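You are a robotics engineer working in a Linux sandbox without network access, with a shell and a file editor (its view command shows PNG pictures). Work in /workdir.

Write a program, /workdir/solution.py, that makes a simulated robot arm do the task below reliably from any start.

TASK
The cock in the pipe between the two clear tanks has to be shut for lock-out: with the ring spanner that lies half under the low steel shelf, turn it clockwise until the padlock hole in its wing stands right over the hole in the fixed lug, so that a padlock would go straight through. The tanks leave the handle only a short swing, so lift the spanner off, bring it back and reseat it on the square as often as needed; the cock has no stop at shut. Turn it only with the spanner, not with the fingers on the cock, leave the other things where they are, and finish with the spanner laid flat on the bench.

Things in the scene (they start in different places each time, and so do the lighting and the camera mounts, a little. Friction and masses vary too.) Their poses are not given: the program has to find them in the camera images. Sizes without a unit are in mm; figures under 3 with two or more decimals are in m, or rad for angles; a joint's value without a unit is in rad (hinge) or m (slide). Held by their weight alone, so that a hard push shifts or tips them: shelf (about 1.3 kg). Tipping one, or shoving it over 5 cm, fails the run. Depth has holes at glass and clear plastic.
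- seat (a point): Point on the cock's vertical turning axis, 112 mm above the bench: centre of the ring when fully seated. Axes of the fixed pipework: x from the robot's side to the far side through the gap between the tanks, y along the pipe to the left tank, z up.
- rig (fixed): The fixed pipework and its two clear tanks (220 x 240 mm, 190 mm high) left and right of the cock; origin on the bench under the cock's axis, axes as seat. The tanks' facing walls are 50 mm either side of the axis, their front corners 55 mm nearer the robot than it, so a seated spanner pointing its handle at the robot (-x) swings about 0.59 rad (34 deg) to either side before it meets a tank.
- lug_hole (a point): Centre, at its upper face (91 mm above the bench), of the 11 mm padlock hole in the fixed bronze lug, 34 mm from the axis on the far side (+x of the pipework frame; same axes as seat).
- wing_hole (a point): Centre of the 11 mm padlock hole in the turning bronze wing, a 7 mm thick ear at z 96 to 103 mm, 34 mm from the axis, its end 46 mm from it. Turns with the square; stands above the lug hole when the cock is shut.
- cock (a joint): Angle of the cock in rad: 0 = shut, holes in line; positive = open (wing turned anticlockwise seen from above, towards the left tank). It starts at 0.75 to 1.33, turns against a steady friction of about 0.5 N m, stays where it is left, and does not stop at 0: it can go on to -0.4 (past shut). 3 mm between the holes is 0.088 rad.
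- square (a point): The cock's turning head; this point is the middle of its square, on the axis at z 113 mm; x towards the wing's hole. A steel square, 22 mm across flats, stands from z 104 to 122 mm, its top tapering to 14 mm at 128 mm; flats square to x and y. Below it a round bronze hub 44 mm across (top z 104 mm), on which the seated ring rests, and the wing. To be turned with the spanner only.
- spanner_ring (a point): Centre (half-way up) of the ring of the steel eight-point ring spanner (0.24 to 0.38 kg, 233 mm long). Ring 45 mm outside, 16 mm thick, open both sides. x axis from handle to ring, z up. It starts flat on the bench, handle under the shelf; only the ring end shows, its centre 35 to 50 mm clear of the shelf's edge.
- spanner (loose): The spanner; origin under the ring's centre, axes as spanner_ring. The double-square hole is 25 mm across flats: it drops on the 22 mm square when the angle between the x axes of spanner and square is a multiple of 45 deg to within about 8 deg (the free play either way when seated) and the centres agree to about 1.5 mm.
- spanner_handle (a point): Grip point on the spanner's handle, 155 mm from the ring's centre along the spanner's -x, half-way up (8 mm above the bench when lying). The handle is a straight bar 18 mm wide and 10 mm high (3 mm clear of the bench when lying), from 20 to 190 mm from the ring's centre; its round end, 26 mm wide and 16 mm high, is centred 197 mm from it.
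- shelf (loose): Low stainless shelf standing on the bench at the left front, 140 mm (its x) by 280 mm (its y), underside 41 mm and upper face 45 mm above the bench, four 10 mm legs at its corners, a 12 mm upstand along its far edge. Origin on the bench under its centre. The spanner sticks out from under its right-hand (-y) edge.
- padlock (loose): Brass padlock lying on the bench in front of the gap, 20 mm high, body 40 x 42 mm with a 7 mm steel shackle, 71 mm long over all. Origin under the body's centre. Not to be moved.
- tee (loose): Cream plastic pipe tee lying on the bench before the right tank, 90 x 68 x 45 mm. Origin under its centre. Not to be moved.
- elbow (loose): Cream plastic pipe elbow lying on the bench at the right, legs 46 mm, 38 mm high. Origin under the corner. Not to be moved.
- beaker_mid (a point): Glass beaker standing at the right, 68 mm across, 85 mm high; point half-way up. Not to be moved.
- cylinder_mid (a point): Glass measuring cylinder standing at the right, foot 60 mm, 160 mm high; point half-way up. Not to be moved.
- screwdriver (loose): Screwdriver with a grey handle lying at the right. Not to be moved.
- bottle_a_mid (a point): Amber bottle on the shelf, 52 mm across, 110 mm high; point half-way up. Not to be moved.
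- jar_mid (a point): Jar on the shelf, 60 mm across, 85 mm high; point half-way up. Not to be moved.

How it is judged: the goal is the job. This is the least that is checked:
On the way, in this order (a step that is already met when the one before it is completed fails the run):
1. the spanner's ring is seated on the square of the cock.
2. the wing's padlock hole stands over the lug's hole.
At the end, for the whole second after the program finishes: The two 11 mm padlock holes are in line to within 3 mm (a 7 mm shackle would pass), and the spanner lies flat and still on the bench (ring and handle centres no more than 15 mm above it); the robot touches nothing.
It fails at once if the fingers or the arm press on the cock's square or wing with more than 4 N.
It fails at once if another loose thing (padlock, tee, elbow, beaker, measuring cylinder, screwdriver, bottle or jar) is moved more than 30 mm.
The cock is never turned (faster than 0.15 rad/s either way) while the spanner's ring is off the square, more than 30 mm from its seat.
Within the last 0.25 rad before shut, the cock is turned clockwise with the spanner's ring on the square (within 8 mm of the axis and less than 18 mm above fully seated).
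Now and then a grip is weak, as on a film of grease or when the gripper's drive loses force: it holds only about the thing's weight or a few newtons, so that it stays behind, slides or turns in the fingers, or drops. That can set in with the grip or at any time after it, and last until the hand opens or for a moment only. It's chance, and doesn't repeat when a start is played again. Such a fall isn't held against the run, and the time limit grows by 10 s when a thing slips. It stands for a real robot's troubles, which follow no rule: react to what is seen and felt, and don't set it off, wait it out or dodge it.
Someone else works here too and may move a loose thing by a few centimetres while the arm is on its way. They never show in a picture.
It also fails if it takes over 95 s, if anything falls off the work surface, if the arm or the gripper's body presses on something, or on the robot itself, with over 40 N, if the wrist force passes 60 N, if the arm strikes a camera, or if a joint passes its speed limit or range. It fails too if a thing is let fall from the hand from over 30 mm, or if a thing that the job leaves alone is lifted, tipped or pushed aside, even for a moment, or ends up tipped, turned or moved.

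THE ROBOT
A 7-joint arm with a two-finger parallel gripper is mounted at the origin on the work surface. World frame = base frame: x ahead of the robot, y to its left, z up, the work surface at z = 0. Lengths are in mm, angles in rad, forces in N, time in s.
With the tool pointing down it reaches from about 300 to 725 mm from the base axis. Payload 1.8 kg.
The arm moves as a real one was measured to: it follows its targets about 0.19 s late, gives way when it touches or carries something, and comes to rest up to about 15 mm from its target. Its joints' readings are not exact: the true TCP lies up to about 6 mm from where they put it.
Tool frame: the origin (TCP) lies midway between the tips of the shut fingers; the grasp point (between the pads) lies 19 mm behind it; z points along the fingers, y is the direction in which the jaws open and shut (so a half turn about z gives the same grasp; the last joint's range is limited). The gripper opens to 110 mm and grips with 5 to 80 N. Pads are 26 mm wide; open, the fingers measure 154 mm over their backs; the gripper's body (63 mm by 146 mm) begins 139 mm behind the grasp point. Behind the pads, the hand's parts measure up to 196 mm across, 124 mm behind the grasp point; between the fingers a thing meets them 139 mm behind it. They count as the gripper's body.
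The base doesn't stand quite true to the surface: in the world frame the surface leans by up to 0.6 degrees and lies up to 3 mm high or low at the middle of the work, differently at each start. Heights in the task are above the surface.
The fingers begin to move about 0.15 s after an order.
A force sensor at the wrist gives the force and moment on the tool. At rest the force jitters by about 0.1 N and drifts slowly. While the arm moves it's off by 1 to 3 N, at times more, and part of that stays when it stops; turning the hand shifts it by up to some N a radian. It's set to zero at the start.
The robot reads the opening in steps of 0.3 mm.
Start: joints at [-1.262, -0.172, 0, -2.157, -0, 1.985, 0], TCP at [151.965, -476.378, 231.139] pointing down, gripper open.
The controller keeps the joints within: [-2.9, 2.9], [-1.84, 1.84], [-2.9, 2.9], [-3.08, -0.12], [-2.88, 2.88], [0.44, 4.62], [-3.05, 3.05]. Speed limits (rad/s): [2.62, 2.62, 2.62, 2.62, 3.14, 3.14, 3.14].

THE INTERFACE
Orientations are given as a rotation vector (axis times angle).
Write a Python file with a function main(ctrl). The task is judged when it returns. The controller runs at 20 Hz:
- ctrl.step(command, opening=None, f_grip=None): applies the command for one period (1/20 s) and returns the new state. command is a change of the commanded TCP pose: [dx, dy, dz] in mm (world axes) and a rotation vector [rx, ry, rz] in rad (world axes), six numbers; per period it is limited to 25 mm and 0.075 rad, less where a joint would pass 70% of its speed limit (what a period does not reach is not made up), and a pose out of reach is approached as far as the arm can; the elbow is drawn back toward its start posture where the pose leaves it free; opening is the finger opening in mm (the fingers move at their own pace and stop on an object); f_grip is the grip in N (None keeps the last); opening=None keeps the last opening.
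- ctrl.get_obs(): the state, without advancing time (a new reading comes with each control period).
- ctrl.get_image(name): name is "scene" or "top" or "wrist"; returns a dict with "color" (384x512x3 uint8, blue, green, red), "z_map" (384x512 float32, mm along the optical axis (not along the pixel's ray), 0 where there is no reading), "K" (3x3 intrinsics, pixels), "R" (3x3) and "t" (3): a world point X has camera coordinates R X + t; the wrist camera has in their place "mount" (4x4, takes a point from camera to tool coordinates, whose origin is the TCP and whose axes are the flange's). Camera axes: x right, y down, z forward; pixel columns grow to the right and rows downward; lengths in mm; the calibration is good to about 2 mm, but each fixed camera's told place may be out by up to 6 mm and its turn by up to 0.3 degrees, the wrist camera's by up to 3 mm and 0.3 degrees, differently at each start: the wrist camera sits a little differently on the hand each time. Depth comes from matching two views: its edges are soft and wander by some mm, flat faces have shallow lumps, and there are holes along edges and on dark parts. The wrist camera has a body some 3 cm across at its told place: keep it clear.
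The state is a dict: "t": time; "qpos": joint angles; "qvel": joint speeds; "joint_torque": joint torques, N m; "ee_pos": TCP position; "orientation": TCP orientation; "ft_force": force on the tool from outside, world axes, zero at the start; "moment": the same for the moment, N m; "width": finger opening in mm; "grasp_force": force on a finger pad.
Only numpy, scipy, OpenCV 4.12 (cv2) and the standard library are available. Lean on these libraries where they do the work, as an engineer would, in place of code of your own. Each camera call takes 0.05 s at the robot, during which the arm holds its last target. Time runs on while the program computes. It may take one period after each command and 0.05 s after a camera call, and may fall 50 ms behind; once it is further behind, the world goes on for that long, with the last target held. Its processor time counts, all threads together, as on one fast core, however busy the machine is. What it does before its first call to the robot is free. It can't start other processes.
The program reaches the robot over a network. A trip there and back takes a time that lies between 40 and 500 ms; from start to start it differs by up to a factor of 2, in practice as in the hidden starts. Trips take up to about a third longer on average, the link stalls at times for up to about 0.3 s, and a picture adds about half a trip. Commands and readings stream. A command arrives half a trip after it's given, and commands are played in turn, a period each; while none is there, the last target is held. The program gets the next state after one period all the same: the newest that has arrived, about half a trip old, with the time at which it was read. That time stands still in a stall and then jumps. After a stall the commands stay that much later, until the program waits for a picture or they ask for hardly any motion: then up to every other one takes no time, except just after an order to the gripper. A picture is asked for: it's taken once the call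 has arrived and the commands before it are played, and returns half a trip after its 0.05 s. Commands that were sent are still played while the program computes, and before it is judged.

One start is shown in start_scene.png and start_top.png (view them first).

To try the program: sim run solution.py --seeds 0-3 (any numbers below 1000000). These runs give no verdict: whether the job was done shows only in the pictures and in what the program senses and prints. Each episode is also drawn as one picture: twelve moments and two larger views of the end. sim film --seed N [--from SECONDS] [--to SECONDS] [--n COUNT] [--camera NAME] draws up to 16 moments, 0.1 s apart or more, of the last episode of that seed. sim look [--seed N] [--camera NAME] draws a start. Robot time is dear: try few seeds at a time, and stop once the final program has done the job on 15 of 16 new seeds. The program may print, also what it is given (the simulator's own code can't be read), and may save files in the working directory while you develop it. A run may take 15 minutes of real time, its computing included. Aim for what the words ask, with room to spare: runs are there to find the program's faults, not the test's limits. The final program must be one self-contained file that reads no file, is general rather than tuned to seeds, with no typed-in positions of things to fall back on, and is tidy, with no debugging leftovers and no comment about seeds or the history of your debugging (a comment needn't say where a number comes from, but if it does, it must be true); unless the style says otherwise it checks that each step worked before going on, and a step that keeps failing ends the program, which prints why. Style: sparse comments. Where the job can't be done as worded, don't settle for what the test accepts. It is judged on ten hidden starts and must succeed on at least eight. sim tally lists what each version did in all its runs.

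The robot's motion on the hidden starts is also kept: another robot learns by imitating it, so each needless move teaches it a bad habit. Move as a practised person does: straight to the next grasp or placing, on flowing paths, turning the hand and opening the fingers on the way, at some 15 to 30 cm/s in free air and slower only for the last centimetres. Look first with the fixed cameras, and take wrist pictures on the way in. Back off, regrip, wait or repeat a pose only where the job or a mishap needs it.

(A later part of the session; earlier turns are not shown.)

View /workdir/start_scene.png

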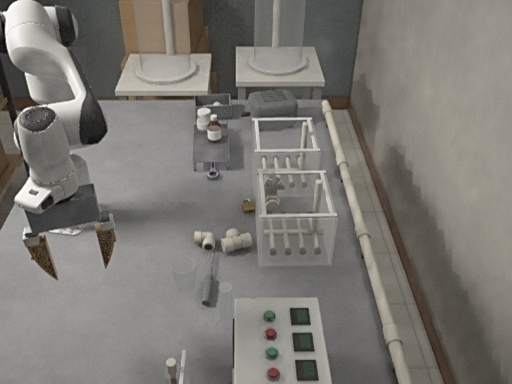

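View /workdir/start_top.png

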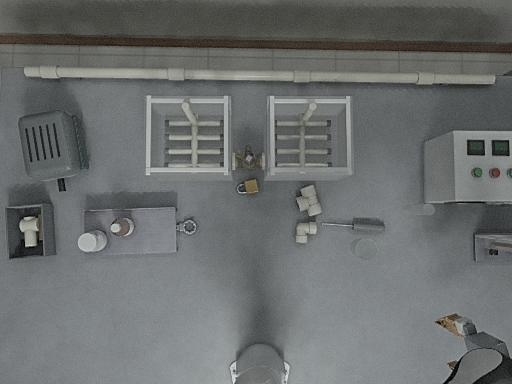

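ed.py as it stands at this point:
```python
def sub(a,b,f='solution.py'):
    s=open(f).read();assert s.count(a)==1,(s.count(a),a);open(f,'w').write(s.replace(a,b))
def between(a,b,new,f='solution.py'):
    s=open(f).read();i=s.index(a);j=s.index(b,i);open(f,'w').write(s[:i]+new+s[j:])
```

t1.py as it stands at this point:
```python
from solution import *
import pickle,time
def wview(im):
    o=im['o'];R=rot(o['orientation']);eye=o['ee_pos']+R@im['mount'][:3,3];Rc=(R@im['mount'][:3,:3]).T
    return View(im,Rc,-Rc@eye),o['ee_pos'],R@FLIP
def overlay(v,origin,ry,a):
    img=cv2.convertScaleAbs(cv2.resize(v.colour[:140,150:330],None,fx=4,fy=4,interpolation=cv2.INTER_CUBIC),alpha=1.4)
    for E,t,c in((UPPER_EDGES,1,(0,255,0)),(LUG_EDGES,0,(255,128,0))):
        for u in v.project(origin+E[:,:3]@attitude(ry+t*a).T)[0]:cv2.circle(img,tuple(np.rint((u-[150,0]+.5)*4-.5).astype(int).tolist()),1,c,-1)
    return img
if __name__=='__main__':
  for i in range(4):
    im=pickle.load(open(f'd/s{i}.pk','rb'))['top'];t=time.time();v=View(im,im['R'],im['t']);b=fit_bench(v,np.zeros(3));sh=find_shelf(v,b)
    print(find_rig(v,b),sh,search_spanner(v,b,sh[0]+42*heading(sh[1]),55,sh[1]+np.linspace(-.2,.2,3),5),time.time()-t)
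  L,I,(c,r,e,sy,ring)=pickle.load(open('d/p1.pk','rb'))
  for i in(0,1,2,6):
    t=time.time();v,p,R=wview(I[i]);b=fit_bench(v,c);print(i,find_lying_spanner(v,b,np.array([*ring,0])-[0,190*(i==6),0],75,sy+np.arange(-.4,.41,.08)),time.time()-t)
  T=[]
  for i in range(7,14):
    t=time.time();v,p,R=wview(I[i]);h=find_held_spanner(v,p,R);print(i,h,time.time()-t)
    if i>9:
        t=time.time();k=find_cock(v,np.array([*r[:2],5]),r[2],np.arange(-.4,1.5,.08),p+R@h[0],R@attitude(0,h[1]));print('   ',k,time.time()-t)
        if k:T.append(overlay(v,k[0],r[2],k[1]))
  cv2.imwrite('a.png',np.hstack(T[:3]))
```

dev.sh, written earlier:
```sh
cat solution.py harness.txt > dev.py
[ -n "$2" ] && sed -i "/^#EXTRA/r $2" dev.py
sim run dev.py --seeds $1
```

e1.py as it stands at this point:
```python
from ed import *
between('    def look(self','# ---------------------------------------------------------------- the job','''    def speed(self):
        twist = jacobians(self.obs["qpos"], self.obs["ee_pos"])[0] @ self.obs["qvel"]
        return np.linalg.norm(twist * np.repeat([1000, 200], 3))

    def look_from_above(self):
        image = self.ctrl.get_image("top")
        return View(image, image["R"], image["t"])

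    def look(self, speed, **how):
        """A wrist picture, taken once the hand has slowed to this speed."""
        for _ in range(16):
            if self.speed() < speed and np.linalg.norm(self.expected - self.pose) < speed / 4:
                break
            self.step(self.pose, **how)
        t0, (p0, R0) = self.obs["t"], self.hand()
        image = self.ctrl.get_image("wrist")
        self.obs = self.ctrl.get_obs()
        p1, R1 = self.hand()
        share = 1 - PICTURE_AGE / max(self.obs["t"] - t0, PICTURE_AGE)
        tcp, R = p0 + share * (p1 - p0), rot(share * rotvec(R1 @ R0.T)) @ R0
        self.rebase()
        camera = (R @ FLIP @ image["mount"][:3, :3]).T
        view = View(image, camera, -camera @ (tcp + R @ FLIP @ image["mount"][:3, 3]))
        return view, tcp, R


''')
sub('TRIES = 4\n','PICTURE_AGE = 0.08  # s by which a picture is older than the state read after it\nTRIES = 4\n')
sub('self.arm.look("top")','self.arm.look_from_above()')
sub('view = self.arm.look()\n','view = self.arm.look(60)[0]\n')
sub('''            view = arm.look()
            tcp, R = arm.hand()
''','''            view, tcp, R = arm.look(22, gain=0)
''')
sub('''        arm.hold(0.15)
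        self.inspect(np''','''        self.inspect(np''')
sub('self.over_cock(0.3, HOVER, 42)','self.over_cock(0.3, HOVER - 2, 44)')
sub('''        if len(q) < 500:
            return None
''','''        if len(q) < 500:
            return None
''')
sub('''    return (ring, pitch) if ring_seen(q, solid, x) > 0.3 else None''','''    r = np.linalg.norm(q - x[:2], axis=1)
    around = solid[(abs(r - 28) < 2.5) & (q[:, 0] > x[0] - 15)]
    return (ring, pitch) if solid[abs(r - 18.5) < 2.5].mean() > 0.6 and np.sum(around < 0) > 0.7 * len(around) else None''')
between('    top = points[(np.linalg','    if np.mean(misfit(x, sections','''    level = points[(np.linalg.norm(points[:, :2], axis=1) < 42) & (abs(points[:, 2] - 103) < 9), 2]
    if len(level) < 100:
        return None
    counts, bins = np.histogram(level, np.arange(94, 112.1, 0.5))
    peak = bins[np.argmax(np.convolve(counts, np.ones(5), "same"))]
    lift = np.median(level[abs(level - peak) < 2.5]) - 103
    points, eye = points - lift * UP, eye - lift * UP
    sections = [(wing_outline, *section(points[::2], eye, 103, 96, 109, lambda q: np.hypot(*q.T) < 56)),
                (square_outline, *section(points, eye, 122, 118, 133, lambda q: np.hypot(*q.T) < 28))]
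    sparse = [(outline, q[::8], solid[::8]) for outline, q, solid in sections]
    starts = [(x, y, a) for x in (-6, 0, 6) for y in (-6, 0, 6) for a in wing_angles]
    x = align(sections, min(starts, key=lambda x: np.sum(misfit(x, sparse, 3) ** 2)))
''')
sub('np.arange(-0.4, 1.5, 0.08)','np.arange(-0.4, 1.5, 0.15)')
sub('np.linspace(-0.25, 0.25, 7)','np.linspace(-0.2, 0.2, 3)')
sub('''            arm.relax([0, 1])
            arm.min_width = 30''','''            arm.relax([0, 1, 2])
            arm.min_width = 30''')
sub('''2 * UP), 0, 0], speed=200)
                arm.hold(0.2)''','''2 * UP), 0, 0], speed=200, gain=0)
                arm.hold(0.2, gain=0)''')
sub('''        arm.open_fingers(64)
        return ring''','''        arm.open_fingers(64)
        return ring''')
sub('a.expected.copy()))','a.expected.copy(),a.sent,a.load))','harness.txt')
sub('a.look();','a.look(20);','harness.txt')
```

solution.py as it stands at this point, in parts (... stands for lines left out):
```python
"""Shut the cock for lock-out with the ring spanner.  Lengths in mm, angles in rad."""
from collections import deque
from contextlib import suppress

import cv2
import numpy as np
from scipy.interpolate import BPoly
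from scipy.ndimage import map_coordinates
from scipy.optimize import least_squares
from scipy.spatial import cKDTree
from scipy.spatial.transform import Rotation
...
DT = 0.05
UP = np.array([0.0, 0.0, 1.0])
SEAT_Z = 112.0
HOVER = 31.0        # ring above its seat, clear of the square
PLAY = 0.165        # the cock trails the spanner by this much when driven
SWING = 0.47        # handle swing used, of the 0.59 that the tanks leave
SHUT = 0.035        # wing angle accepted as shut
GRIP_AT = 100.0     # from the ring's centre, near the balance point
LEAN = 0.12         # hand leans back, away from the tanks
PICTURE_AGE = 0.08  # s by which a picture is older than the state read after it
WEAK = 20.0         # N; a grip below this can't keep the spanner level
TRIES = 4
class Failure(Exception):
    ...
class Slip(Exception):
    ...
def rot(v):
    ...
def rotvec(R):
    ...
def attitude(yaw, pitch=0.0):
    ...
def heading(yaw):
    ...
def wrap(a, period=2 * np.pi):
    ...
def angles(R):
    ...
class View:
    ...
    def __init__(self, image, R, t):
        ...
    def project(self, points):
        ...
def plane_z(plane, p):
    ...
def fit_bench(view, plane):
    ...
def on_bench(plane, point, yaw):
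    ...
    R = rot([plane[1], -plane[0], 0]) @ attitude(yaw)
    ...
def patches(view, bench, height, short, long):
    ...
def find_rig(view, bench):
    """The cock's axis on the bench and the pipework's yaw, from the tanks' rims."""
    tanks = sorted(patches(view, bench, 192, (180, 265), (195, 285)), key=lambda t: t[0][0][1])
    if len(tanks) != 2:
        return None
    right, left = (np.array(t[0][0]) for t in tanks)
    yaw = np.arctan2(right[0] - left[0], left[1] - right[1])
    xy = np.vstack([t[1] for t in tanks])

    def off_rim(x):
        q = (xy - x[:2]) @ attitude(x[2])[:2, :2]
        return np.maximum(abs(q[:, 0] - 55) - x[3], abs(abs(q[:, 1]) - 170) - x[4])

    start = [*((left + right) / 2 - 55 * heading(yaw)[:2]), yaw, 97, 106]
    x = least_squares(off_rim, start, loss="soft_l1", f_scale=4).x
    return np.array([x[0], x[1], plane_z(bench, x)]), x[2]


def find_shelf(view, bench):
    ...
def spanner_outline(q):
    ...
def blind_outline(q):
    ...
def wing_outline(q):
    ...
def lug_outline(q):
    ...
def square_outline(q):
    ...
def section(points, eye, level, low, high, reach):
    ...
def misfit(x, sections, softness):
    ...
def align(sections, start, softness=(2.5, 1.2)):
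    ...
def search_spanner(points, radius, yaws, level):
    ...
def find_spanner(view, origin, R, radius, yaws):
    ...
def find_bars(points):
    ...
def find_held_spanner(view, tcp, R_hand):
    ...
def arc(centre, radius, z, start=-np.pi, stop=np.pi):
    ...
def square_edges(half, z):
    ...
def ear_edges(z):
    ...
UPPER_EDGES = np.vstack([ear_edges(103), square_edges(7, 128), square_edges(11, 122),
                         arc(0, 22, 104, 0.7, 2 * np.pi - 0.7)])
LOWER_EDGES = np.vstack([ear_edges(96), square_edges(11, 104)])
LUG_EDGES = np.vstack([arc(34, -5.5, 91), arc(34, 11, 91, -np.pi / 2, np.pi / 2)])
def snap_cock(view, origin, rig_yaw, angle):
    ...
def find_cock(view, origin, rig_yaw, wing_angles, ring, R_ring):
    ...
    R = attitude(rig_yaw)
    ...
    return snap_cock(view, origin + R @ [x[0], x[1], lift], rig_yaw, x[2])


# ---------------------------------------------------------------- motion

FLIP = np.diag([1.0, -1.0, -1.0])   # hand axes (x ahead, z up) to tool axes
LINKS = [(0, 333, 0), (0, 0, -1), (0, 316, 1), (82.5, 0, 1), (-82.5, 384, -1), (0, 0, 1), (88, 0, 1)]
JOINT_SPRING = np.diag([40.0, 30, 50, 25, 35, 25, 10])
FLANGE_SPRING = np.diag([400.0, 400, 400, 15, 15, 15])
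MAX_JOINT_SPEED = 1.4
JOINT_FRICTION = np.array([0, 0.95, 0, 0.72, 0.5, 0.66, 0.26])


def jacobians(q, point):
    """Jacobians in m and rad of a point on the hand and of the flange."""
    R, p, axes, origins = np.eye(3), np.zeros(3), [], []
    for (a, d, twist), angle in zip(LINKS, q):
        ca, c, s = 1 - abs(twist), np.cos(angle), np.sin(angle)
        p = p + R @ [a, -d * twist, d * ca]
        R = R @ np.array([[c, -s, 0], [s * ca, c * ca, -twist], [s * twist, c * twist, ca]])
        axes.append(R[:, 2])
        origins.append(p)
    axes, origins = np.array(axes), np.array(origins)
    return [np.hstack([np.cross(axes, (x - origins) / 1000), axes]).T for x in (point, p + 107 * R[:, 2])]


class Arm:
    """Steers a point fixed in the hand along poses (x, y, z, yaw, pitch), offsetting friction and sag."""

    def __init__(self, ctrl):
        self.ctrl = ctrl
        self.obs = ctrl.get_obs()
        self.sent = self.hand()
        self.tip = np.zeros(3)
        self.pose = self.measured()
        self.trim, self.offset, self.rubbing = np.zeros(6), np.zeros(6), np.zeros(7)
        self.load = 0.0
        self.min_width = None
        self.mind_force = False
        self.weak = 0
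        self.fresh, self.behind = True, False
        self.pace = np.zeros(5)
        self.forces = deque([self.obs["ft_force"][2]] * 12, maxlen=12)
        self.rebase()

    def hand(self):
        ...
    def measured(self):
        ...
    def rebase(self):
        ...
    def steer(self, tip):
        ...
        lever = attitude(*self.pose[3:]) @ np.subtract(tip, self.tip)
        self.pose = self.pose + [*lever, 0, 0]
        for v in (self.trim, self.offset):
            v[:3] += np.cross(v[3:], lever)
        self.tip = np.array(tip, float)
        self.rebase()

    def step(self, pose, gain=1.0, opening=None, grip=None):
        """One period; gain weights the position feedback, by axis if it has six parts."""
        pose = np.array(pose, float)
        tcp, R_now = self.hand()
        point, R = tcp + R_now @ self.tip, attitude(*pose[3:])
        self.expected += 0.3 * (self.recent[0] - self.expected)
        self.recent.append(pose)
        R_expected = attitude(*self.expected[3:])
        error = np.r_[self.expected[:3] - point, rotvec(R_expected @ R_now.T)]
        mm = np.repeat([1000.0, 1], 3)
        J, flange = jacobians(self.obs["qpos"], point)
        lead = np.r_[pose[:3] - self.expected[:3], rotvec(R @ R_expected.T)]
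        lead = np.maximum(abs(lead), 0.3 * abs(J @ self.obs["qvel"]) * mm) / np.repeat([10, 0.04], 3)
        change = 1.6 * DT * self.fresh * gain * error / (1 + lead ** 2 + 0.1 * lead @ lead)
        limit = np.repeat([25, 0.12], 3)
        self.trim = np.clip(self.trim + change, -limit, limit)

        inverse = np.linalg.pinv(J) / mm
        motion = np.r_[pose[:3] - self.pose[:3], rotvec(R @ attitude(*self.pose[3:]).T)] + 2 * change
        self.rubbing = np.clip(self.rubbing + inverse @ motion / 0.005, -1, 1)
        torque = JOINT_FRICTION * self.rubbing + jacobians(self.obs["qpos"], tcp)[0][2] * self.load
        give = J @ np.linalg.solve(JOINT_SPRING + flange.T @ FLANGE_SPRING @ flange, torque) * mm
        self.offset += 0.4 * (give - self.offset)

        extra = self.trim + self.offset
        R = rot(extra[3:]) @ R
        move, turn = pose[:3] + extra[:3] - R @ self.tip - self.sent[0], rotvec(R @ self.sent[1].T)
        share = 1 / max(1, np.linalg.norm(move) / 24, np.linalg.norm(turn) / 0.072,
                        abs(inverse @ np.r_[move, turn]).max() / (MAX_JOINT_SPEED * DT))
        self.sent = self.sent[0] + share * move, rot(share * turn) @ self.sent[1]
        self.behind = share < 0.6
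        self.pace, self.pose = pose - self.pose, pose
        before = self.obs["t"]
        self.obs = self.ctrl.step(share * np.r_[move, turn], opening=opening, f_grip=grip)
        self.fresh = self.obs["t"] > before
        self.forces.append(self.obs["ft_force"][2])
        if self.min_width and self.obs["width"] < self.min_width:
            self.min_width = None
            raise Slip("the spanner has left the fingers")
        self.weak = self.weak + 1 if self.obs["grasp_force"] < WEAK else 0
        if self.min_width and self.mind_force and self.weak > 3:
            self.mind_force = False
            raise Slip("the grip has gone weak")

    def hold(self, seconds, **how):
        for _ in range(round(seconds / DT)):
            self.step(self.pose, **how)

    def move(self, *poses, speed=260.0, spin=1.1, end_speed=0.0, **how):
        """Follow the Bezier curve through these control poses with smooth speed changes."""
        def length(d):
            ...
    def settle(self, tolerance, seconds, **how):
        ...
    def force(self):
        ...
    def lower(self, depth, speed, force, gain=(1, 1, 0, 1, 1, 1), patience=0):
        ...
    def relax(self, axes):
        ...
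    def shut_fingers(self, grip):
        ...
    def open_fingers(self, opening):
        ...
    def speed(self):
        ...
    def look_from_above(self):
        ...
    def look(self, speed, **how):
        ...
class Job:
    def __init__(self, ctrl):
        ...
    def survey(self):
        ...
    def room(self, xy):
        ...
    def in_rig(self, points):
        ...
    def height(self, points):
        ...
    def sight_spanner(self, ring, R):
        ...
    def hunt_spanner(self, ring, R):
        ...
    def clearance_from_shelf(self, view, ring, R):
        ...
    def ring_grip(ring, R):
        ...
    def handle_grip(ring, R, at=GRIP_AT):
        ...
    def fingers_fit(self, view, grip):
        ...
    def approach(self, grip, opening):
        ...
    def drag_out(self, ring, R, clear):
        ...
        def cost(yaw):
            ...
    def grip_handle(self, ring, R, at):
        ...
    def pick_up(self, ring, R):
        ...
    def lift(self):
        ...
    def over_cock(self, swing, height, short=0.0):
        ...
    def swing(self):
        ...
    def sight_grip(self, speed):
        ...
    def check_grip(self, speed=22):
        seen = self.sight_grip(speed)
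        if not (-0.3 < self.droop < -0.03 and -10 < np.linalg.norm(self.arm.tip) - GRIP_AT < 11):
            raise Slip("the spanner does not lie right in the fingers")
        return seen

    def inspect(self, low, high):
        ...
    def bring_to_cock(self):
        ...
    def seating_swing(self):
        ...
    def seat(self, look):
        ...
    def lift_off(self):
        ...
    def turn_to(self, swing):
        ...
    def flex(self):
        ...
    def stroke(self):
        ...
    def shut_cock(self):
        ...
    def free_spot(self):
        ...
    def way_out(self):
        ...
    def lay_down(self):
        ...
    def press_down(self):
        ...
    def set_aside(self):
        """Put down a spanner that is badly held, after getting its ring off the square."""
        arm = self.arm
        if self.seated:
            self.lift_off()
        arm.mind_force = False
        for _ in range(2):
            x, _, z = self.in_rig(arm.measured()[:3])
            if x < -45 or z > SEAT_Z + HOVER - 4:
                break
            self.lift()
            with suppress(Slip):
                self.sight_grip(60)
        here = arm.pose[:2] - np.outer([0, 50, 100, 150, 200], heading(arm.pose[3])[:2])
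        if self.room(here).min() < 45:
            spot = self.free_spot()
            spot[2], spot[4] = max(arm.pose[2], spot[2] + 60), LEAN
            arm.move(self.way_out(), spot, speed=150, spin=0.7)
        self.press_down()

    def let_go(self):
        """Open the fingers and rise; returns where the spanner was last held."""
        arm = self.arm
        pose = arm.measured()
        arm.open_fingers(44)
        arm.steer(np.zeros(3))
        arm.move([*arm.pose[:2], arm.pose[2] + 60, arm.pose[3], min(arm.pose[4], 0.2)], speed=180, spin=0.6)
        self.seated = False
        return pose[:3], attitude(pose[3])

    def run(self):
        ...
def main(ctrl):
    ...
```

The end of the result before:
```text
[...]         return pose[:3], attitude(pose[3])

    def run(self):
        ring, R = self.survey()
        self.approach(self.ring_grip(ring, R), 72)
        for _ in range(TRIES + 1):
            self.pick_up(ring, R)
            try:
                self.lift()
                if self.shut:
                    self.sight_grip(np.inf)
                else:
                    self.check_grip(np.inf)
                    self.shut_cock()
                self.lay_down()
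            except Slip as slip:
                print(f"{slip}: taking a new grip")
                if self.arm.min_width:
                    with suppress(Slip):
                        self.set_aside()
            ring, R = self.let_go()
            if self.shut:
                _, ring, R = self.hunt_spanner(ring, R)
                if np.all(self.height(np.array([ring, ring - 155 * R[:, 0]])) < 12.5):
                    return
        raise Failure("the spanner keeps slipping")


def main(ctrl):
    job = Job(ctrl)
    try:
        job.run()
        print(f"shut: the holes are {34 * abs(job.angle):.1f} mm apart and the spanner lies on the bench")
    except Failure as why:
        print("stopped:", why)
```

```bash
cd /workdir; cat > e10.py <<'E'
from ed import *
between('JOINT_SPRING =','def jacobians','''MAX_JOINT_SPEED = 1.4
# Model of how the arm gives way, in N, m and rad; the position feedback takes up the rest.
JOINT_SPRING = np.diag([40.0, 30, 50, 25, 35, 25, 10])
FLANGE_SPRING = np.diag([400.0, 400, 400, 15, 15, 15])
JOINT_FRICTION = np.array([0, 0.95, 0, 0.72, 0.5, 0.66, 0.26])
TO_MM = np.repeat([1000.0, 1], 3)


def difference(a, b):
    """Translation and rotation vector from pose b to pose a."""
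    return np.r_[a[:3] - b[:3], rotvec(attitude(*a[3:]) @ attitude(*b[3:]).T)]


''')
between('    def step(self, pose','    def hold(self','''    def feed_back(self, pose, gain, J):
        """Integrate the error against the lagged target, chiefly along axes that are nearly still."""
        tcp, R = self.hand()
        self.expected += 0.3 * (self.recent[0] - self.expected)
        self.recent.append(pose)
        error = np.r_[self.expected[:3] - tcp - R @ self.tip, rotvec(attitude(*self.expected[3:]) @ R.T)]
        lead = np.maximum(abs(difference(pose, self.expected)), 0.3 * abs(J @ self.obs["qvel"]) * TO_MM)
        lead /= np.repeat([10, 0.04], 3)
        change = 1.6 * DT * self.fresh * gain * error / (1 + lead ** 2 + 0.1 * lead @ lead)
        limit = np.repeat([25, 0.12], 3)
        self.trim = np.clip(self.trim + change, -limit, limit)
        return change

    def feed_forward(self, joint_motion, J, flange):
        """Lead the target by what joint friction and the load will take."""
        self.rubbing = np.clip(self.rubbing + joint_motion / 0.005, -1, 1)
        torque = JOINT_FRICTION * self.rubbing + self.load * jacobians(self.obs["qpos"], self.obs["ee_pos"])[0][2]
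        give = J @ np.linalg.solve(JOINT_SPRING + flange.T @ FLANGE_SPRING @ flange, torque) * TO_MM
        self.offset += 0.4 * (give - self.offset)

    def watch_grip(self):
        self.weak = self.weak + 1 if self.obs["grasp_force"] < WEAK else 0
        if self.min_width and self.obs["width"] < self.min_width:
            self.min_width = None
            raise Slip("the spanner has left the fingers")
        if self.min_width and self.mind_force and self.weak > 3:
            self.mind_force = False
            raise Slip("the grip has gone weak")

    def step(self, pose, gain=1.0, opening=None, grip=None):
        """One period; gain weights the position feedback, by axis if it has six parts."""
        pose = np.array(pose, float)
        J, flange = jacobians(self.obs["qpos"], self.measured()[:3])
        inverse = np.linalg.pinv(J) / TO_MM
        change = self.feed_back(pose, gain, J)
        self.feed_forward(inverse @ (difference(pose, self.pose) + 2 * change), J, flange)
        extra = self.trim + self.offset
        R = rot(extra[3:]) @ attitude(*pose[3:])
        move, turn = pose[:3] + extra[:3] - R @ self.tip - self.sent[0], rotvec(R @ self.sent[1].T)
        share = 1 / max(1, np.linalg.norm(move) / 24, np.linalg.norm(turn) / 0.072,
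                        abs(inverse @ np.r_[move, turn]).max() / (MAX_JOINT_SPEED * DT))
        self.sent = self.sent[0] + share * move, rot(share * turn) @ self.sent[1]
        self.behind = share < 0.6
        self.pace, self.pose = pose - self.pose, pose
        before = self.obs["t"]
        self.obs = self.ctrl.step(share * np.r_[move, turn], opening=opening, f_grip=grip)
        self.fresh = self.obs["t"] > before
        self.forces.append(self.obs["ft_force"][2])
        self.watch_grip()

''')
sub("        self.min_width = None\n        self.mind_force = False\n","        self.min_width = None   # set while something is held\n        self.mind_force = False\n")
sub("if self.room(here).min() < 45:","if self.height(arm.hand()[0]) > 45 and self.room(here).min() < 45:")
sub("arm.open_fingers(44)","arm.open_fingers(38)")
sub('''        if not (-0.3 < self.droop''','''        if not (-0.32 < self.droop''')
sub("x = f\"{r} z-bench" if 0 else "x=f\"{r} z-bench","x=f\"{r} z-bench",'harness.txt')
E
python3 e10.py; cat solution.py > sv.py; cat >> sv.py <<'E'
def main(ctrl):
    j=Job(ctrl);ring,R=j.survey();l=(ring-j.shelf)@attitude(j.shelf_yaw);m=ring-l[0]*heading(j.shelf_yaw)
    j.arm.pose=j.over_cock(-.1,31);s=j.free_spot()
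    print('SV',j.axis.round()[:2],round(j.rig_yaw,2),j.shelf.round()[:2],round(j.shelf_yaw,2),l.round()[:2],j.room([(m+235*heading(j.shelf_yaw))[:2]]).round(),(s[:2]-j.axis[:2]).round(),s[3].round(2),round(j.arm.obs['t'],2))
E
sim run sv.py --seeds 100-139 | grep -E "SV|rror|stopped|Fail"
```

```text
    SV [680.  -0.] -0.09 [438. 296.] -1.56 [39. -6.] [150.] [-129.   72.] -0.09 0.0
    SV [686. -34.] 0.02 [463. 304.] -1.48 [36. -3.] [150.] [-136.   42.] 0.02 0.0
    SV [643.   9.] -0.04 [457. 312.] -1.46 [ 51. -12.] [92.] [-132.   80.] -0.04 0.0
    SV [647. -49.] 0.07 [430. 286.] -1.53 [42. -3.] [142.] [-141.   80.] 0.07 0.0
    SV [677.  27.] -0.07 [441. 304.] -1.54 [51.  9.] [121.] [-129.   84.] -0.07 0.0
    SV [676.  86.] -0.0 [436. 319.] -1.58 [45.  0.] [143.] [-135.   91.] -0.0 0.0
    SV [687. -98.] -0.01 [414. 276.] -1.64 [48. -6.] [150.] [-134.   76.] -0.01 0.0
    SV [671. -19.] 0.05 [417. 277.] -1.63 [48.  6.] [150.] [-138.   69.] 0.05 0.0
    SV [678.  10.] -0.03 [423. 282.] -1.58 [48. -0.] [150.] [-134.   49.] -0.03 0.0
    SV [659.  45.] -0.03 [424. 260.] -1.57 [33. 12.] [119.] [-133.   64.] -0.03 0.0
    SV [673.  -8.] 0.0 [424. 265.] -1.65 [45. -3.] [145.] [-135.   60.] 0.0 0.0
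    SV [639. -75.] 0.03 [421. 289.] -1.61 [ 36. -12.] [150.] [-137.   71.] 0.03 0.0
    SV [642.  36.] 0.04 [433. 288.] -1.6 [42.  6.] [111.] [-138.   69.] 0.04 0.0
    SV [639. -70.] 0.02 [445. 289.] -1.66 [42.  3.] [150.] [-137.   87.] 0.02 0.0
    SV [667. -80.] 0.04 [447. 270.] -1.49 [42. -9.] [146.] [-137.   54.] -0.16 0.0
    SV [672.  11.] 0.06 [417. 296.] -1.63 [51. -3.] [150.] [-139.   66.] 0.06 0.0
    SV [636.  62.] 0.09 [431. 281.] -1.6 [48. -3.] [120.] [-140.   48.] 0.09 0.0
    SV [682. -69.] -0.03 [415. 305.] -1.67 [39.  3.] [150.] [-132.   94.] -0.03 0.0
    SV [685.  70.] -0.06 [418. 294.] -1.59 [48. 15.] [150.] [-131.   68.] -0.06 0.0
    SV [687.  38.] -0.07 [426. 297.] -1.54 [48.  6.] [142.] [-129.   84.] -0.07 0.0
    SV [682. -94.] 0.03 [455. 285.] -1.46 [54.  0.] [143.] [-137.   56.] 0.03 0.0
    SV [660. -52.] 0.01 [435. 279.] -1.63 [ 39. -15.] [150.] [-136.   88.] 0.01 0.0
    SV [673. -70.] -0.06 [445. 301.] -1.48 [54.  9.] [150.] [-131.   68.] -0.06 0.0
    SV [675. -86.] -0.06 [458. 313.] -1.5 [45.  9.] [146.] [-131.   68.] -0.06 0.0
    SV [690.  40.] 0.05 [464. 270.] -1.57 [45. -9.] [134.] [-138.   69.] 0.05 0.0
    SV [676. -12.] -0.06 [437. 299.] -1.6 [ 36. -15.] [150.] [-132.   53.] -0.06 0.0
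    SV [631.  69.] 0.1 [427. 300.] -1.56 [42. -9.] [117.] [-142.   61.] 0.1 0.0
    SV [633. -59.] 0.08 [435. 311.] -1.61 [ 36. -15.] [150.] [-141.   64.] 0.08 0.0
    SV [668. -14.] -0.02 [437. 304.] -1.56 [33.  0.] [150.] [-134.   62.] -0.02 0.0
    SV [647. -56.] 0.08 [451. 307.] -1.48 [48. -6.] [118.] [-142.   78.] 0.08 0.0
seed 130: stopped at 0.50 s: the program stopped with an error, or used up its computing time (0.5 s)
        raise Failure("the top camera does not show the tanks and the shelf")
    program.Failure: the top camera does not show the tanks and the shelf
    SV [664.   7.] -0.07 [451. 302.] -1.53 [39.  9.] [99.] [-129.   84.] -0.07 0.0
    SV [640.  43.] 0.08 [458. 285.] -1.47 [36. -6.] [79.] [-138.   34.] 0.08 0.0
    SV [692.  -5.] 0.01 [436. 304.] -1.55 [39. -0.] [150.] [-136.   58.] 0.01 0.0
    SV [687. -16.] 0.06 [434. 294.] -1.63 [39. -3.] [150.] [-139.   67.] 0.06 0.0
    SV [661. -52.] 0.1 [436. 304.] -1.48 [42.  3.] [134.] [-140.   46.] 0.1 0.0
    SV [640. -81.] -0.02 [431. 313.] -1.64 [42.  3.] [150.] [-134.   48.] -0.22 0.0
    SV [677. -48.] 0.03 [415. 292.] -1.68 [33.  6.] [150.] [-137.   56.] 0.03 0.0
    SV [665.  40.] 0.09 [425. 292.] -1.65 [45.  6.] [150.] [-138.   33.] 0.09 0.0
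    SV [661.   1.] -0.08 [440. 299.] -1.49 [54.  6.] [124.] [-130.   71.] -0.08 0.0
```

```bash
cd /workdir; cat > g2.py <<'E'
import pickle
def main(ctrl): pickle.dump(ctrl.get_image('top'),open('d/top130.pk','wb'))
E
sim run g2.py --seeds 130 >/dev/null; cat > t7.py <<'E'
from t1 import *
im=pickle.load(open('d/top130.pk','rb'));v=View(im,im['R'],im['t']);b=fit_bench(v,np.zeros(3));print(b,find_rig(v,b),find_shelf(v,b))
for h in(45,192):print([p[0] for p in patches(v,b,h,(0,999),(0,999))])
h=v.grid[...,2]-plane_z(b,v.grid);c=cv2.applyColorMap(np.clip(h/210*255,0,255).astype('u1'),cv2.COLORMAP_TURBO);c[~v.valid]=0
cv2.imwrite('a.png',cv2.resize(np.hstack([v.colour,c]),None,fx=1.9,fy=1.9))
E
python3 t7.py
```

View /workdir/a.png

```text
[-9.45068818e-04  7.98295624e-03 -2.77806196e+00] None (array([443.89736938, 267.43121338,  -1.06268385]), np.float64(-1.520228319836781))
[((730.5452270507812, -266.775146484375), (160.451904296875, 160.88046264648438), 89.9539794921875), ((728.9542236328125, 87.75716400146484), (185.5528106689453, 134.0098876953125), 89.68013763427734), ((524.2276000976562, -297.4576110839844), (80.35869598388672, 55.963645935058594), 10.061354637145996), ((434.04840087890625, 776.1316528320312), (87.98761749267578, 177.9327392578125), 72.65792083740234), ((422.39801025390625, 702.0115356445312), (164.9059600830078, 97.3557357788086), 7.026605606079102), ((436.8056945800781, 407.552001953125), (143.6175994873047, 280.6002197265625), 2.897338390350342)]
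[((718.3169555664062, 87.21253204345703), (226.9668426513672, 220.43789672851562), 89.31266784667969), ((711.0814208984375, -255.97830200195312), (229.20596313476562, 217.19473266601562), 89.42184448242188), ((620.7789916992188, -610.2199096679688), (181.3026885986328, 197.64398193359375), 88.74592590332031)]
```

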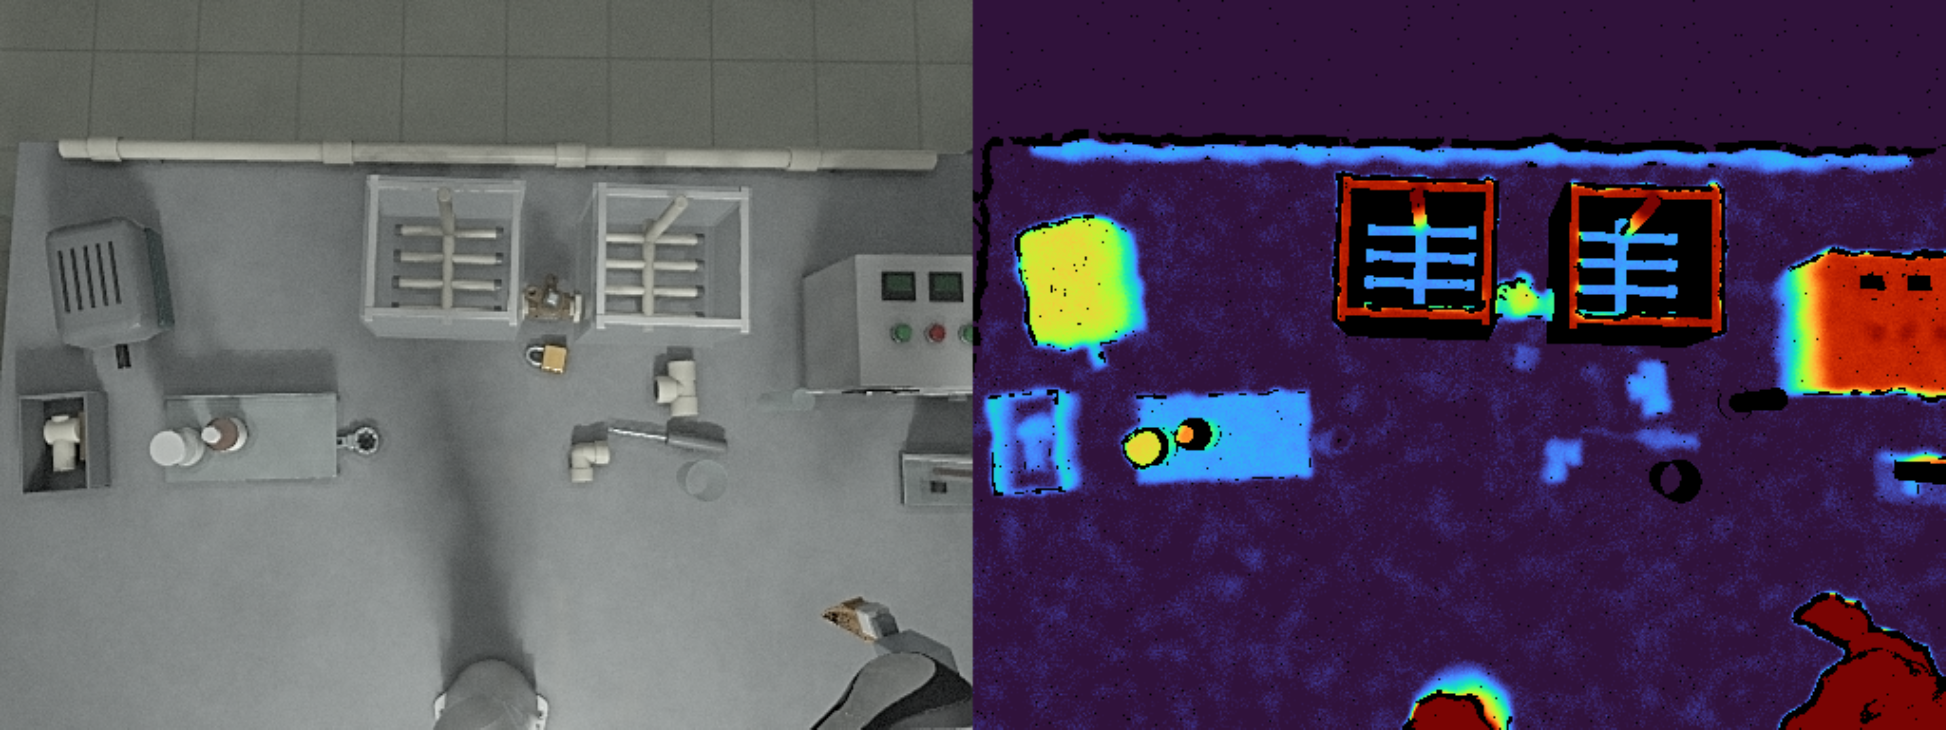

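```bash
cd /workdir; cat > e11.py <<'E'
from ed import *
between('    tanks = sorted(patches','    right, left =','''    rims = [(box, xy) for box, xy in patches(view, bench, 192, (180, 265), (195, 285))
            if np.mean(np.linalg.norm(xy - box[0], axis=1) < 50) < 0.05]
    pairs = [pair for pair in combinations(sorted(rims, key=lambda rim: rim[0][0][1]), 2)
             if abs(np.linalg.norm(np.subtract(pair[0][0][0], pair[1][0][0])) - 340) < 25]
    if not pairs:
        return None
    tanks = pairs[0]
''')
sub('from contextlib import suppress\n','from contextlib import suppress\nfrom itertools import combinations\n')
E
python3 e11.py; python3 t7.py | head -1; sh dev.sh 200-207 > log.txt; grep -E "^seed.*ran|peaks|shut:|stopped|rror|raised|slipped|firm|saved|inspect" log.txt | sed -E 's/err \[[^]]*\] \[[^]]*\]//'
```

```text
[-9.45068818e-04  7.98295624e-03 -2.77806196e+00] (array([658.60086278, -82.5326592 ,  -4.05933971]), np.float64(-0.017855729189597422)) (array([443.89736938, 267.43121338,  -1.06268385]), np.float64(-1.520228319836781))
seed 200: ran (34.79 s, 0.95 s of it while the program computed)
  peaks (forces smoothed over 0.04 s; joint_speed as a share of its limit): {'wrist_N': 10.73, 'joint_speed': 0.48}
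     14.9 inspect  Fz -3.8 w 14.6 axis [672.4  19.2   6.5] ang 1.094 sw 0.304 slack 0.005
     19.2 inspect  Fz -3.0 w 14.6 axis [672.4  19.2   6.5] ang 0.481 sw -0.499 slack 0.195
     25.1 inspect  Fz -5.0 w 14.6 axis [672.4  19.2   6.5] ang 0.029 sw -0.182 slack 0.211
    shut: the holes are 1.0 mm apart and the spanner lies on the bench
    saved 362_5493
seed 201: ran (34.73 s, 0.92 s of it while the program computed)
  peaks (forces smoothed over 0.04 s; joint_speed as a share of its limit): {'wrist_N': 9.3, 'joint_speed': 0.55}
     15.8 inspect  Fz -3.1 w 14.6 axis [693.   -6.8  -0.1] ang 1.161 sw 0.303 slack 0.073
     20.2 inspect  Fz -3.1 w 14.6 axis [693.   -6.8  -0.1] ang 0.475 sw -0.500 slack 0.189
     26.0 inspect  Fz -4.5 w 14.6 axis [693.   -6.8  -0.1] ang 0.024 sw -0.174 slack 0.199
    shut: the holes are 0.8 mm apart and the spanner lies on the bench
    saved 324_5660
seed 202: ran (37.92 s, 0.92 s of it while the program computed)
  peaks (forces smoothed over 0.04 s; joint_speed as a share of its limit): {'wrist_N': 7.73, 'joint_speed': 0.52}
     11.5 lift raised Slip('the grip has gone weak') tip [100.2   0.   -4. ] gf 18
     18.7 inspect  Fz -3.7 w 9.9 axis [652.  -23.2   1.1] ang 0.950 sw 0.306 slack -0.141
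     23.0 inspect  Fz -2.3 w 9.9 axis [652.  -23.2   1.1] ang 0.512 sw -0.547 slack 0.274
     29.1 inspect  Fz -4.1 w 9.9 axis [652.  -23.2   1.1] ang 0.013 sw -0.250 slack 0.263
    shut: the holes are 0.4 mm apart and the spanner lies on the bench
    saved 239_5694
seed 203: ran (33.74 s, 0.81 s of it while the program computed)
  peaks (forces smoothed over 0.04 s; joint_speed as a share of its limit): {'wrist_N': 9.3, 'joint_speed': 0.52}
     14.7 inspect  Fz -3.1 w 14.6 axis [680.6 -40.3   3.9] ang 0.937 sw 0.301 slack -0.150
     19.1 inspect  Fz -2.2 w 14.6 axis [680.6 -40.3   3.9] ang 0.477 sw -0.506 slack 0.198
     25.0 inspect  Fz -4.8 w 14.6 axis [680.6 -40.3   3.9] ang 0.019 sw -0.183 slack 0.202
    shut: the holes are 0.6 mm apart and the spanner lies on the bench
    saved 551_5564
seed 204: ran (33.53 s, 0.73 s of it while the program computed)
  peaks (forces smoothed over 0.04 s; joint_speed as a share of its limit): {'wrist_N': 8.33, 'joint_speed': 0.49}
     14.5 inspect  Fz -3.3 w 14.6 axis [664.9  45.3   5.9] ang 0.738 sw 0.303 slack -0.350
     18.9 inspect  Fz -2.4 w 14.6 axis [664.9  45.3   5.9] ang 0.489 sw -0.499 slack 0.203
     24.8 inspect  Fz -3.1 w 14.6 axis [664.9  45.3   5.9] ang 0.013 sw -0.190 slack 0.203
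    shut: the holes are 0.4 mm apart and the spanner lies on the bench
    saved 241_5793
seed 205: ran (33.71 s, 0.79 s of it while the program computed)
  peaks (forces smoothed over 0.04 s; joint_speed as a share of its limit): {'wrist_N': 8.52, 'joint_speed': 0.54}
     15.2 inspect  Fz -3.2 w 14.6 axis [689.8 -60.    4.7] ang 0.990 sw 0.302 slack -0.097
     19.3 inspect  Fz -2.9 w 14.6 axis [689.8 -60.    4.7] ang 0.480 sw -0.500 slack 0.195
     25.1 inspect  Fz -4.6 w 14.6 axis [689.8 -60.    4.7] ang 0.018 sw -0.179 slack 0.197
    shut: the holes are 0.6 mm apart and the spanner lies on the bench
    saved 645_5473
seed 206: ran (19.4 s, 0.63 s of it while the program computed)
  peaks (forces smoothed over 0.04 s; joint_speed as a share of its limit): {'wrist_N': 7.29, 'joint_speed': 0.45}
     18.0 inspect raised Failure("the cock can't be made out") tip [98.3  0.2 -5. ] gf 80
    stopped: the cock can't be made out
    saved 623_5671
seed 207: ran (33.82 s, 0.82 s of it while the program computed)
  peaks (forces smoothed over 0.04 s; joint_speed as a share of its limit): {'wrist_N': 7.37, 'joint_speed': 0.53}
     14.9 inspect  Fz -3.5 w 9.9 axis [652.7 -11.1   7. ] ang 1.229 sw 0.303 slack 0.140
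     19.3 inspect  Fz -2.7 w 9.9 axis [652.7 -11.1   7. ] ang 0.489 sw -0.548 slack 0.251
     25.2 inspect  Fz -4.5 w 9.9 axis [652.7 -11.1   7. ] ang 0.001 sw -0.238 slack 0.239
    shut: the holes are 0.0 mm apart and the spanner lies on the bench
    saved 249_5363
```

```bash
cd /workdir; awk '/seed 206: ran/,/saved/' log.txt | cut -c1-200; python3 plot.py 623_5671 >/dev/null
```

View /workdir/a.png

```text
seed 206: ran (19.4 s, 0.63 s of it while the program computed)
  peaks (forces smoothed over 0.04 s; joint_speed as a share of its limit): {'wrist_N': 7.29, 'joint_speed': 0.45}
  printed:
      4.5 sight_spanner err [-0.6 -0.4 -8.8] [-0.002 -0.011] Fz -0.8 w 72.1 (array([442.1, 264.7,   6.2]), array([-1.45,  0.  ]))
      4.5 clearance_from_shelf err [-0.6 -0.4 -8.8] [-0.002 -0.011] Fz -0.8 w 72.1 40.356364252607825 z-bench 37.1 gf 0
      5.4 settle err [ 1.6  0.6 13.6] [-0.022 -0.005] Fz 0.1 w 72.1 
      5.9 shut_fingers err [-0.   0.3 -2. ] [-0.013  0.003] Fz 4.4 w 42.0 42.048 z-bench 4.0 gf 40
      8.7 drag_out err [  3.  -20.9   4.3] [ 0.007 -0.042] Fz -0.3 w 49.9 
      9.2 sight_spanner err [-2.   4.1  1.2] [ 0.003 -0.007] Fz 0.5 w 49.9 (array([468.3,  71.6,   6.2]), array([-1.439,  0.003]))
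      9.2 clearance_from_shelf err [-2.   4.1  1.2] [ 0.003 -0.007] Fz 0.5 w 49.9 inf z-bench 57.5 gf 0
     10.8 lower err [0.2 0.3 8.4] [-0.  0.] Fz 5.5 w 40.0 None z-bench 0.7 gf 3
     11.3 shut_fingers err [2.4 0.8 0.4] [0.    0.002] Fz 2.7 w 14.6 14.6 z-bench 1.1 gf 81
     11.3 grip_handle err [0.  0.  0.6] [0.    0.002] Fz 2.7 w 14.6 
     11.8 lift err [  0.5  -2.  -46.1] [-0.002  0.011] Fz -3.9 w 14.6 
     12.0 check_grip err [  4.5  -2.1 -16.1] [-0.003  0.013] Fz -3.9 w 14.6 tip [98.1 -0.5 -6. ] droop -0.144 ring-axis [-209.4  100.2   50.9]
     14.9 check_grip err [ 6.2 -1.7  2.5] [0.004 0.004] Fz -2.3 w 14.6 tip [98.2 -0.5 -4.4] droop -0.125 ring-axis [-21.6  -5.3 151.7]
     15.6 check_grip err [-2.9  0.2  3.2] [0.003 0.001] Fz -1.4 w 14.6 tip [98.3 -0.5 -4.9] droop -0.131 ring-axis [-21.9  -2.7 151.6]
     16.9 check_grip err [-4.5  2.2 -5.4] [-0.003 -0.009] Fz -2.8 w 14.6 tip [98.1 -0.1 -6.1] droop -0.145 ring-axis [-40.4  -1.9 142.6]
     17.8 check_grip err [-4.1  1.3 -0.7] [ 0.001 -0.003] Fz -2.4 w 14.6 tip [98.3  0.2 -5. ] droop -0.132 ring-axis [-30.4  -1.7 149.5]
     18.0 inspect raised Failure("the cock can't be made out") tip [98.3  0.2 -5. ] gf 80
    stopped: the cock can't be made out
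    END 18.0167
    saved 623_5671
```

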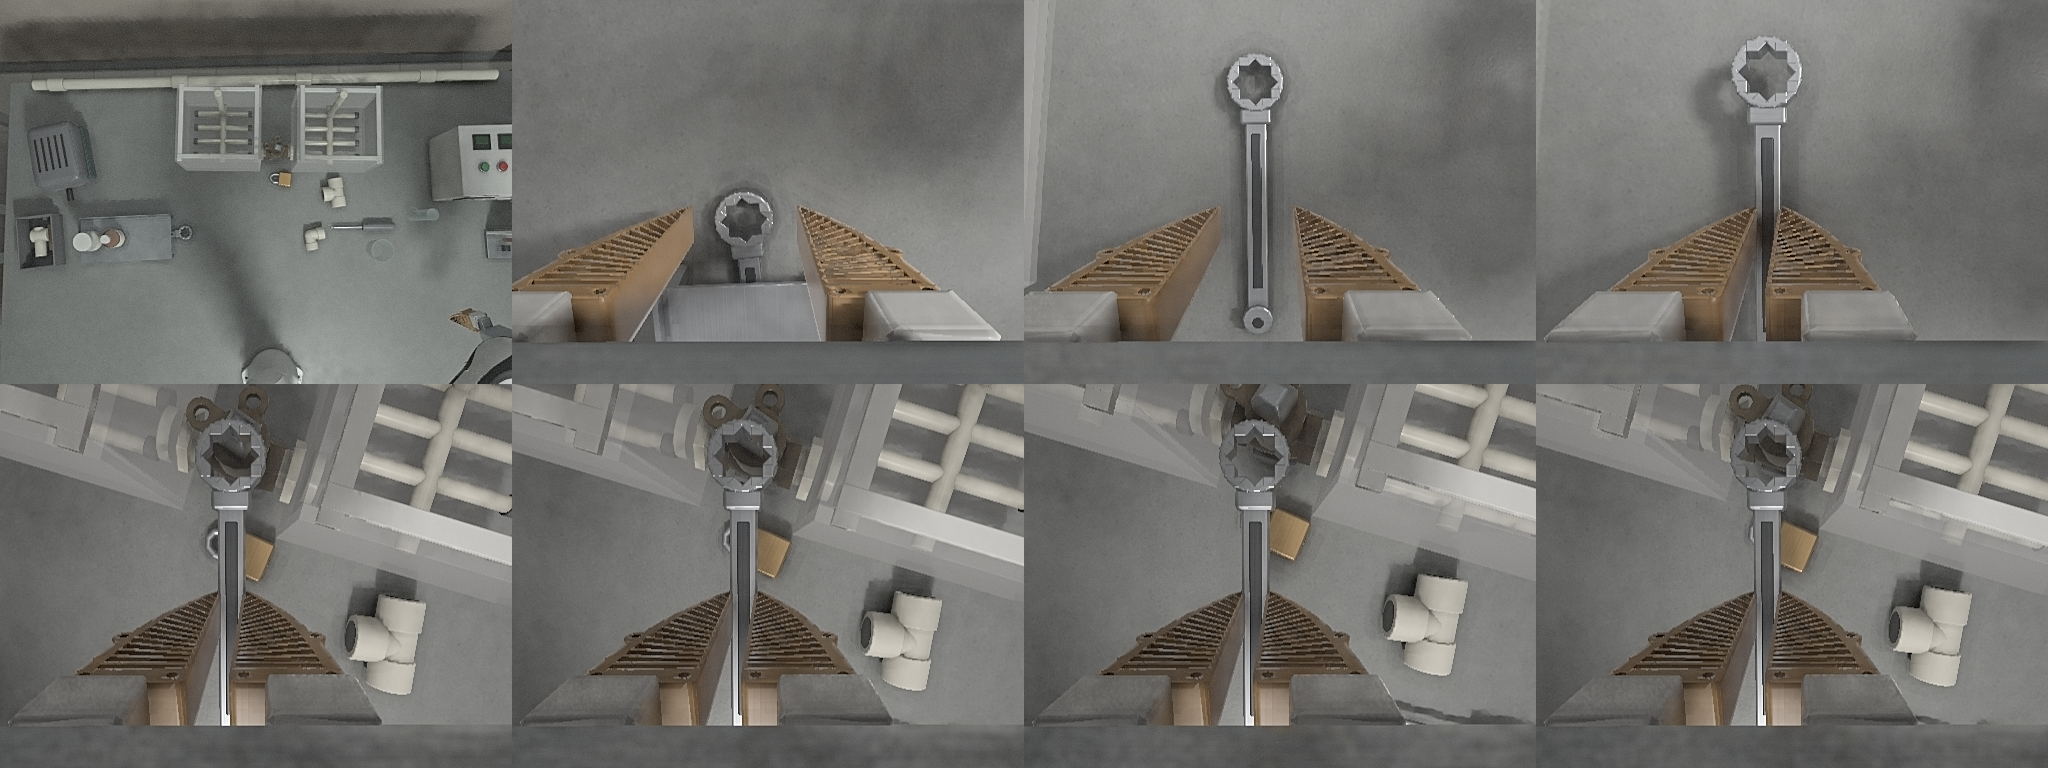

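```bash
cd /workdir; cat > t8.py <<'E'
from t1 import *
import glob
for f in sorted(glob.glob('d/r_*')):
    L,I=pickle.load(open(f,'rb'));im=I[0];v=View(im,im['R'],im['t']);b=fit_bench(v,np.zeros(3));ax,ry=find_rig(v,b)
    b2=fit_bench(wview(I[2])[0],b);fit=[i['fit'] for i in I if 'fit' in i]
    print(f,'top z',ax[2].round(1),'wrist pick',plane_z(b2,ax).round(1),'final',fit and (fit[0][0]-[*ax[:2],0]).round(1))
    if '623_' in f:
        for im in I[4:8]:
            v,p,R=wview(im);h=find_held_spanner(v,p,R);z=plane_z(fit_bench(v,b2),ax)
            print('   ',z,find_cock(v,np.array([*ax[:2],z]),ry,np.arange(.75,1.36,.15),p+R@h[0],R@attitude(0,h[1])))
E
python3 t8.py
```

```text
d/r_142_5344.pk top z 7.6 wrist pick 0.7 final [ 3.1 -0.9  2.1]
d/r_223_5344.pk top z -4.4 wrist pick 2.3 final [ 5.3 -9.1  3.1]
d/r_224_5630.pk top z -5.4 wrist pick 0.0 final [-5.1 -4.5  2.4]
d/r_239_5694.pk top z -3.4 wrist pick -1.7 final [-0.2 -2.1  1.1]
d/r_241_5793.pk top z 1.7 wrist pick 3.3 final [0.5 3.1 5.9]
d/r_249_5363.pk top z 0.0 wrist pick 4.8 final [10.3 -1.   7. ]
d/r_305_5670.pk top z 2.5 wrist pick 0.2 final [ 3.  -5.6  3.5]
d/r_314_5578.pk top z -1.0 wrist pick 4.8 final [ 5.7 -3.4  6.9]
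d/r_324_5660.pk top z 3.9 wrist pick -1.6 final [ 6.7 -5.6 -0.1]
d/r_349_5602.pk top z 4.6 wrist pick 4.0 final [-1.5 -4.4  6.1]
d/r_362_5493.pk top z 8.3 wrist pick 3.2 final [11.5  2.5  6.5]
d/r_393_5560.pk top z 3.7 wrist pick 2.2 final [7.  0.9 6.1]
d/r_422_5472.pk top z 2.8 wrist pick -2.1 final [ 8.7 -2.2  1.1]
d/r_425_5370.pk top z 3.5 wrist pick 8.2 final [ 3.1 -5.6 10.4]
d/r_448_5394.pk top z 1.9 wrist pick -0.2 final [4.3 0.9 2.9]
d/r_449_5628.pk top z -2.9 wrist pick 1.9 final [ 8.3 -1.4  4.1]
d/r_482_5464.pk top z -1.3 wrist pick 0.6 final [ 4.1 -1.1  3.3]
d/r_500_5551.pk top z 6.0 wrist pick 0.6 final [ 2.2 -6.3  4.2]
Traceback (most recent call last):
  File "/workdir/t8.py", line 4, in <module>
    L,I=pickle.load(open(f,'rb'));im=I[0];v=View(im,im['R'],im['t']);b=fit_bench(v,np.zeros(3));ax,ry=find_rig(v,b)
                                                                                                ^^^^^
TypeError: cannot unpack non-iterable NoneType object
```

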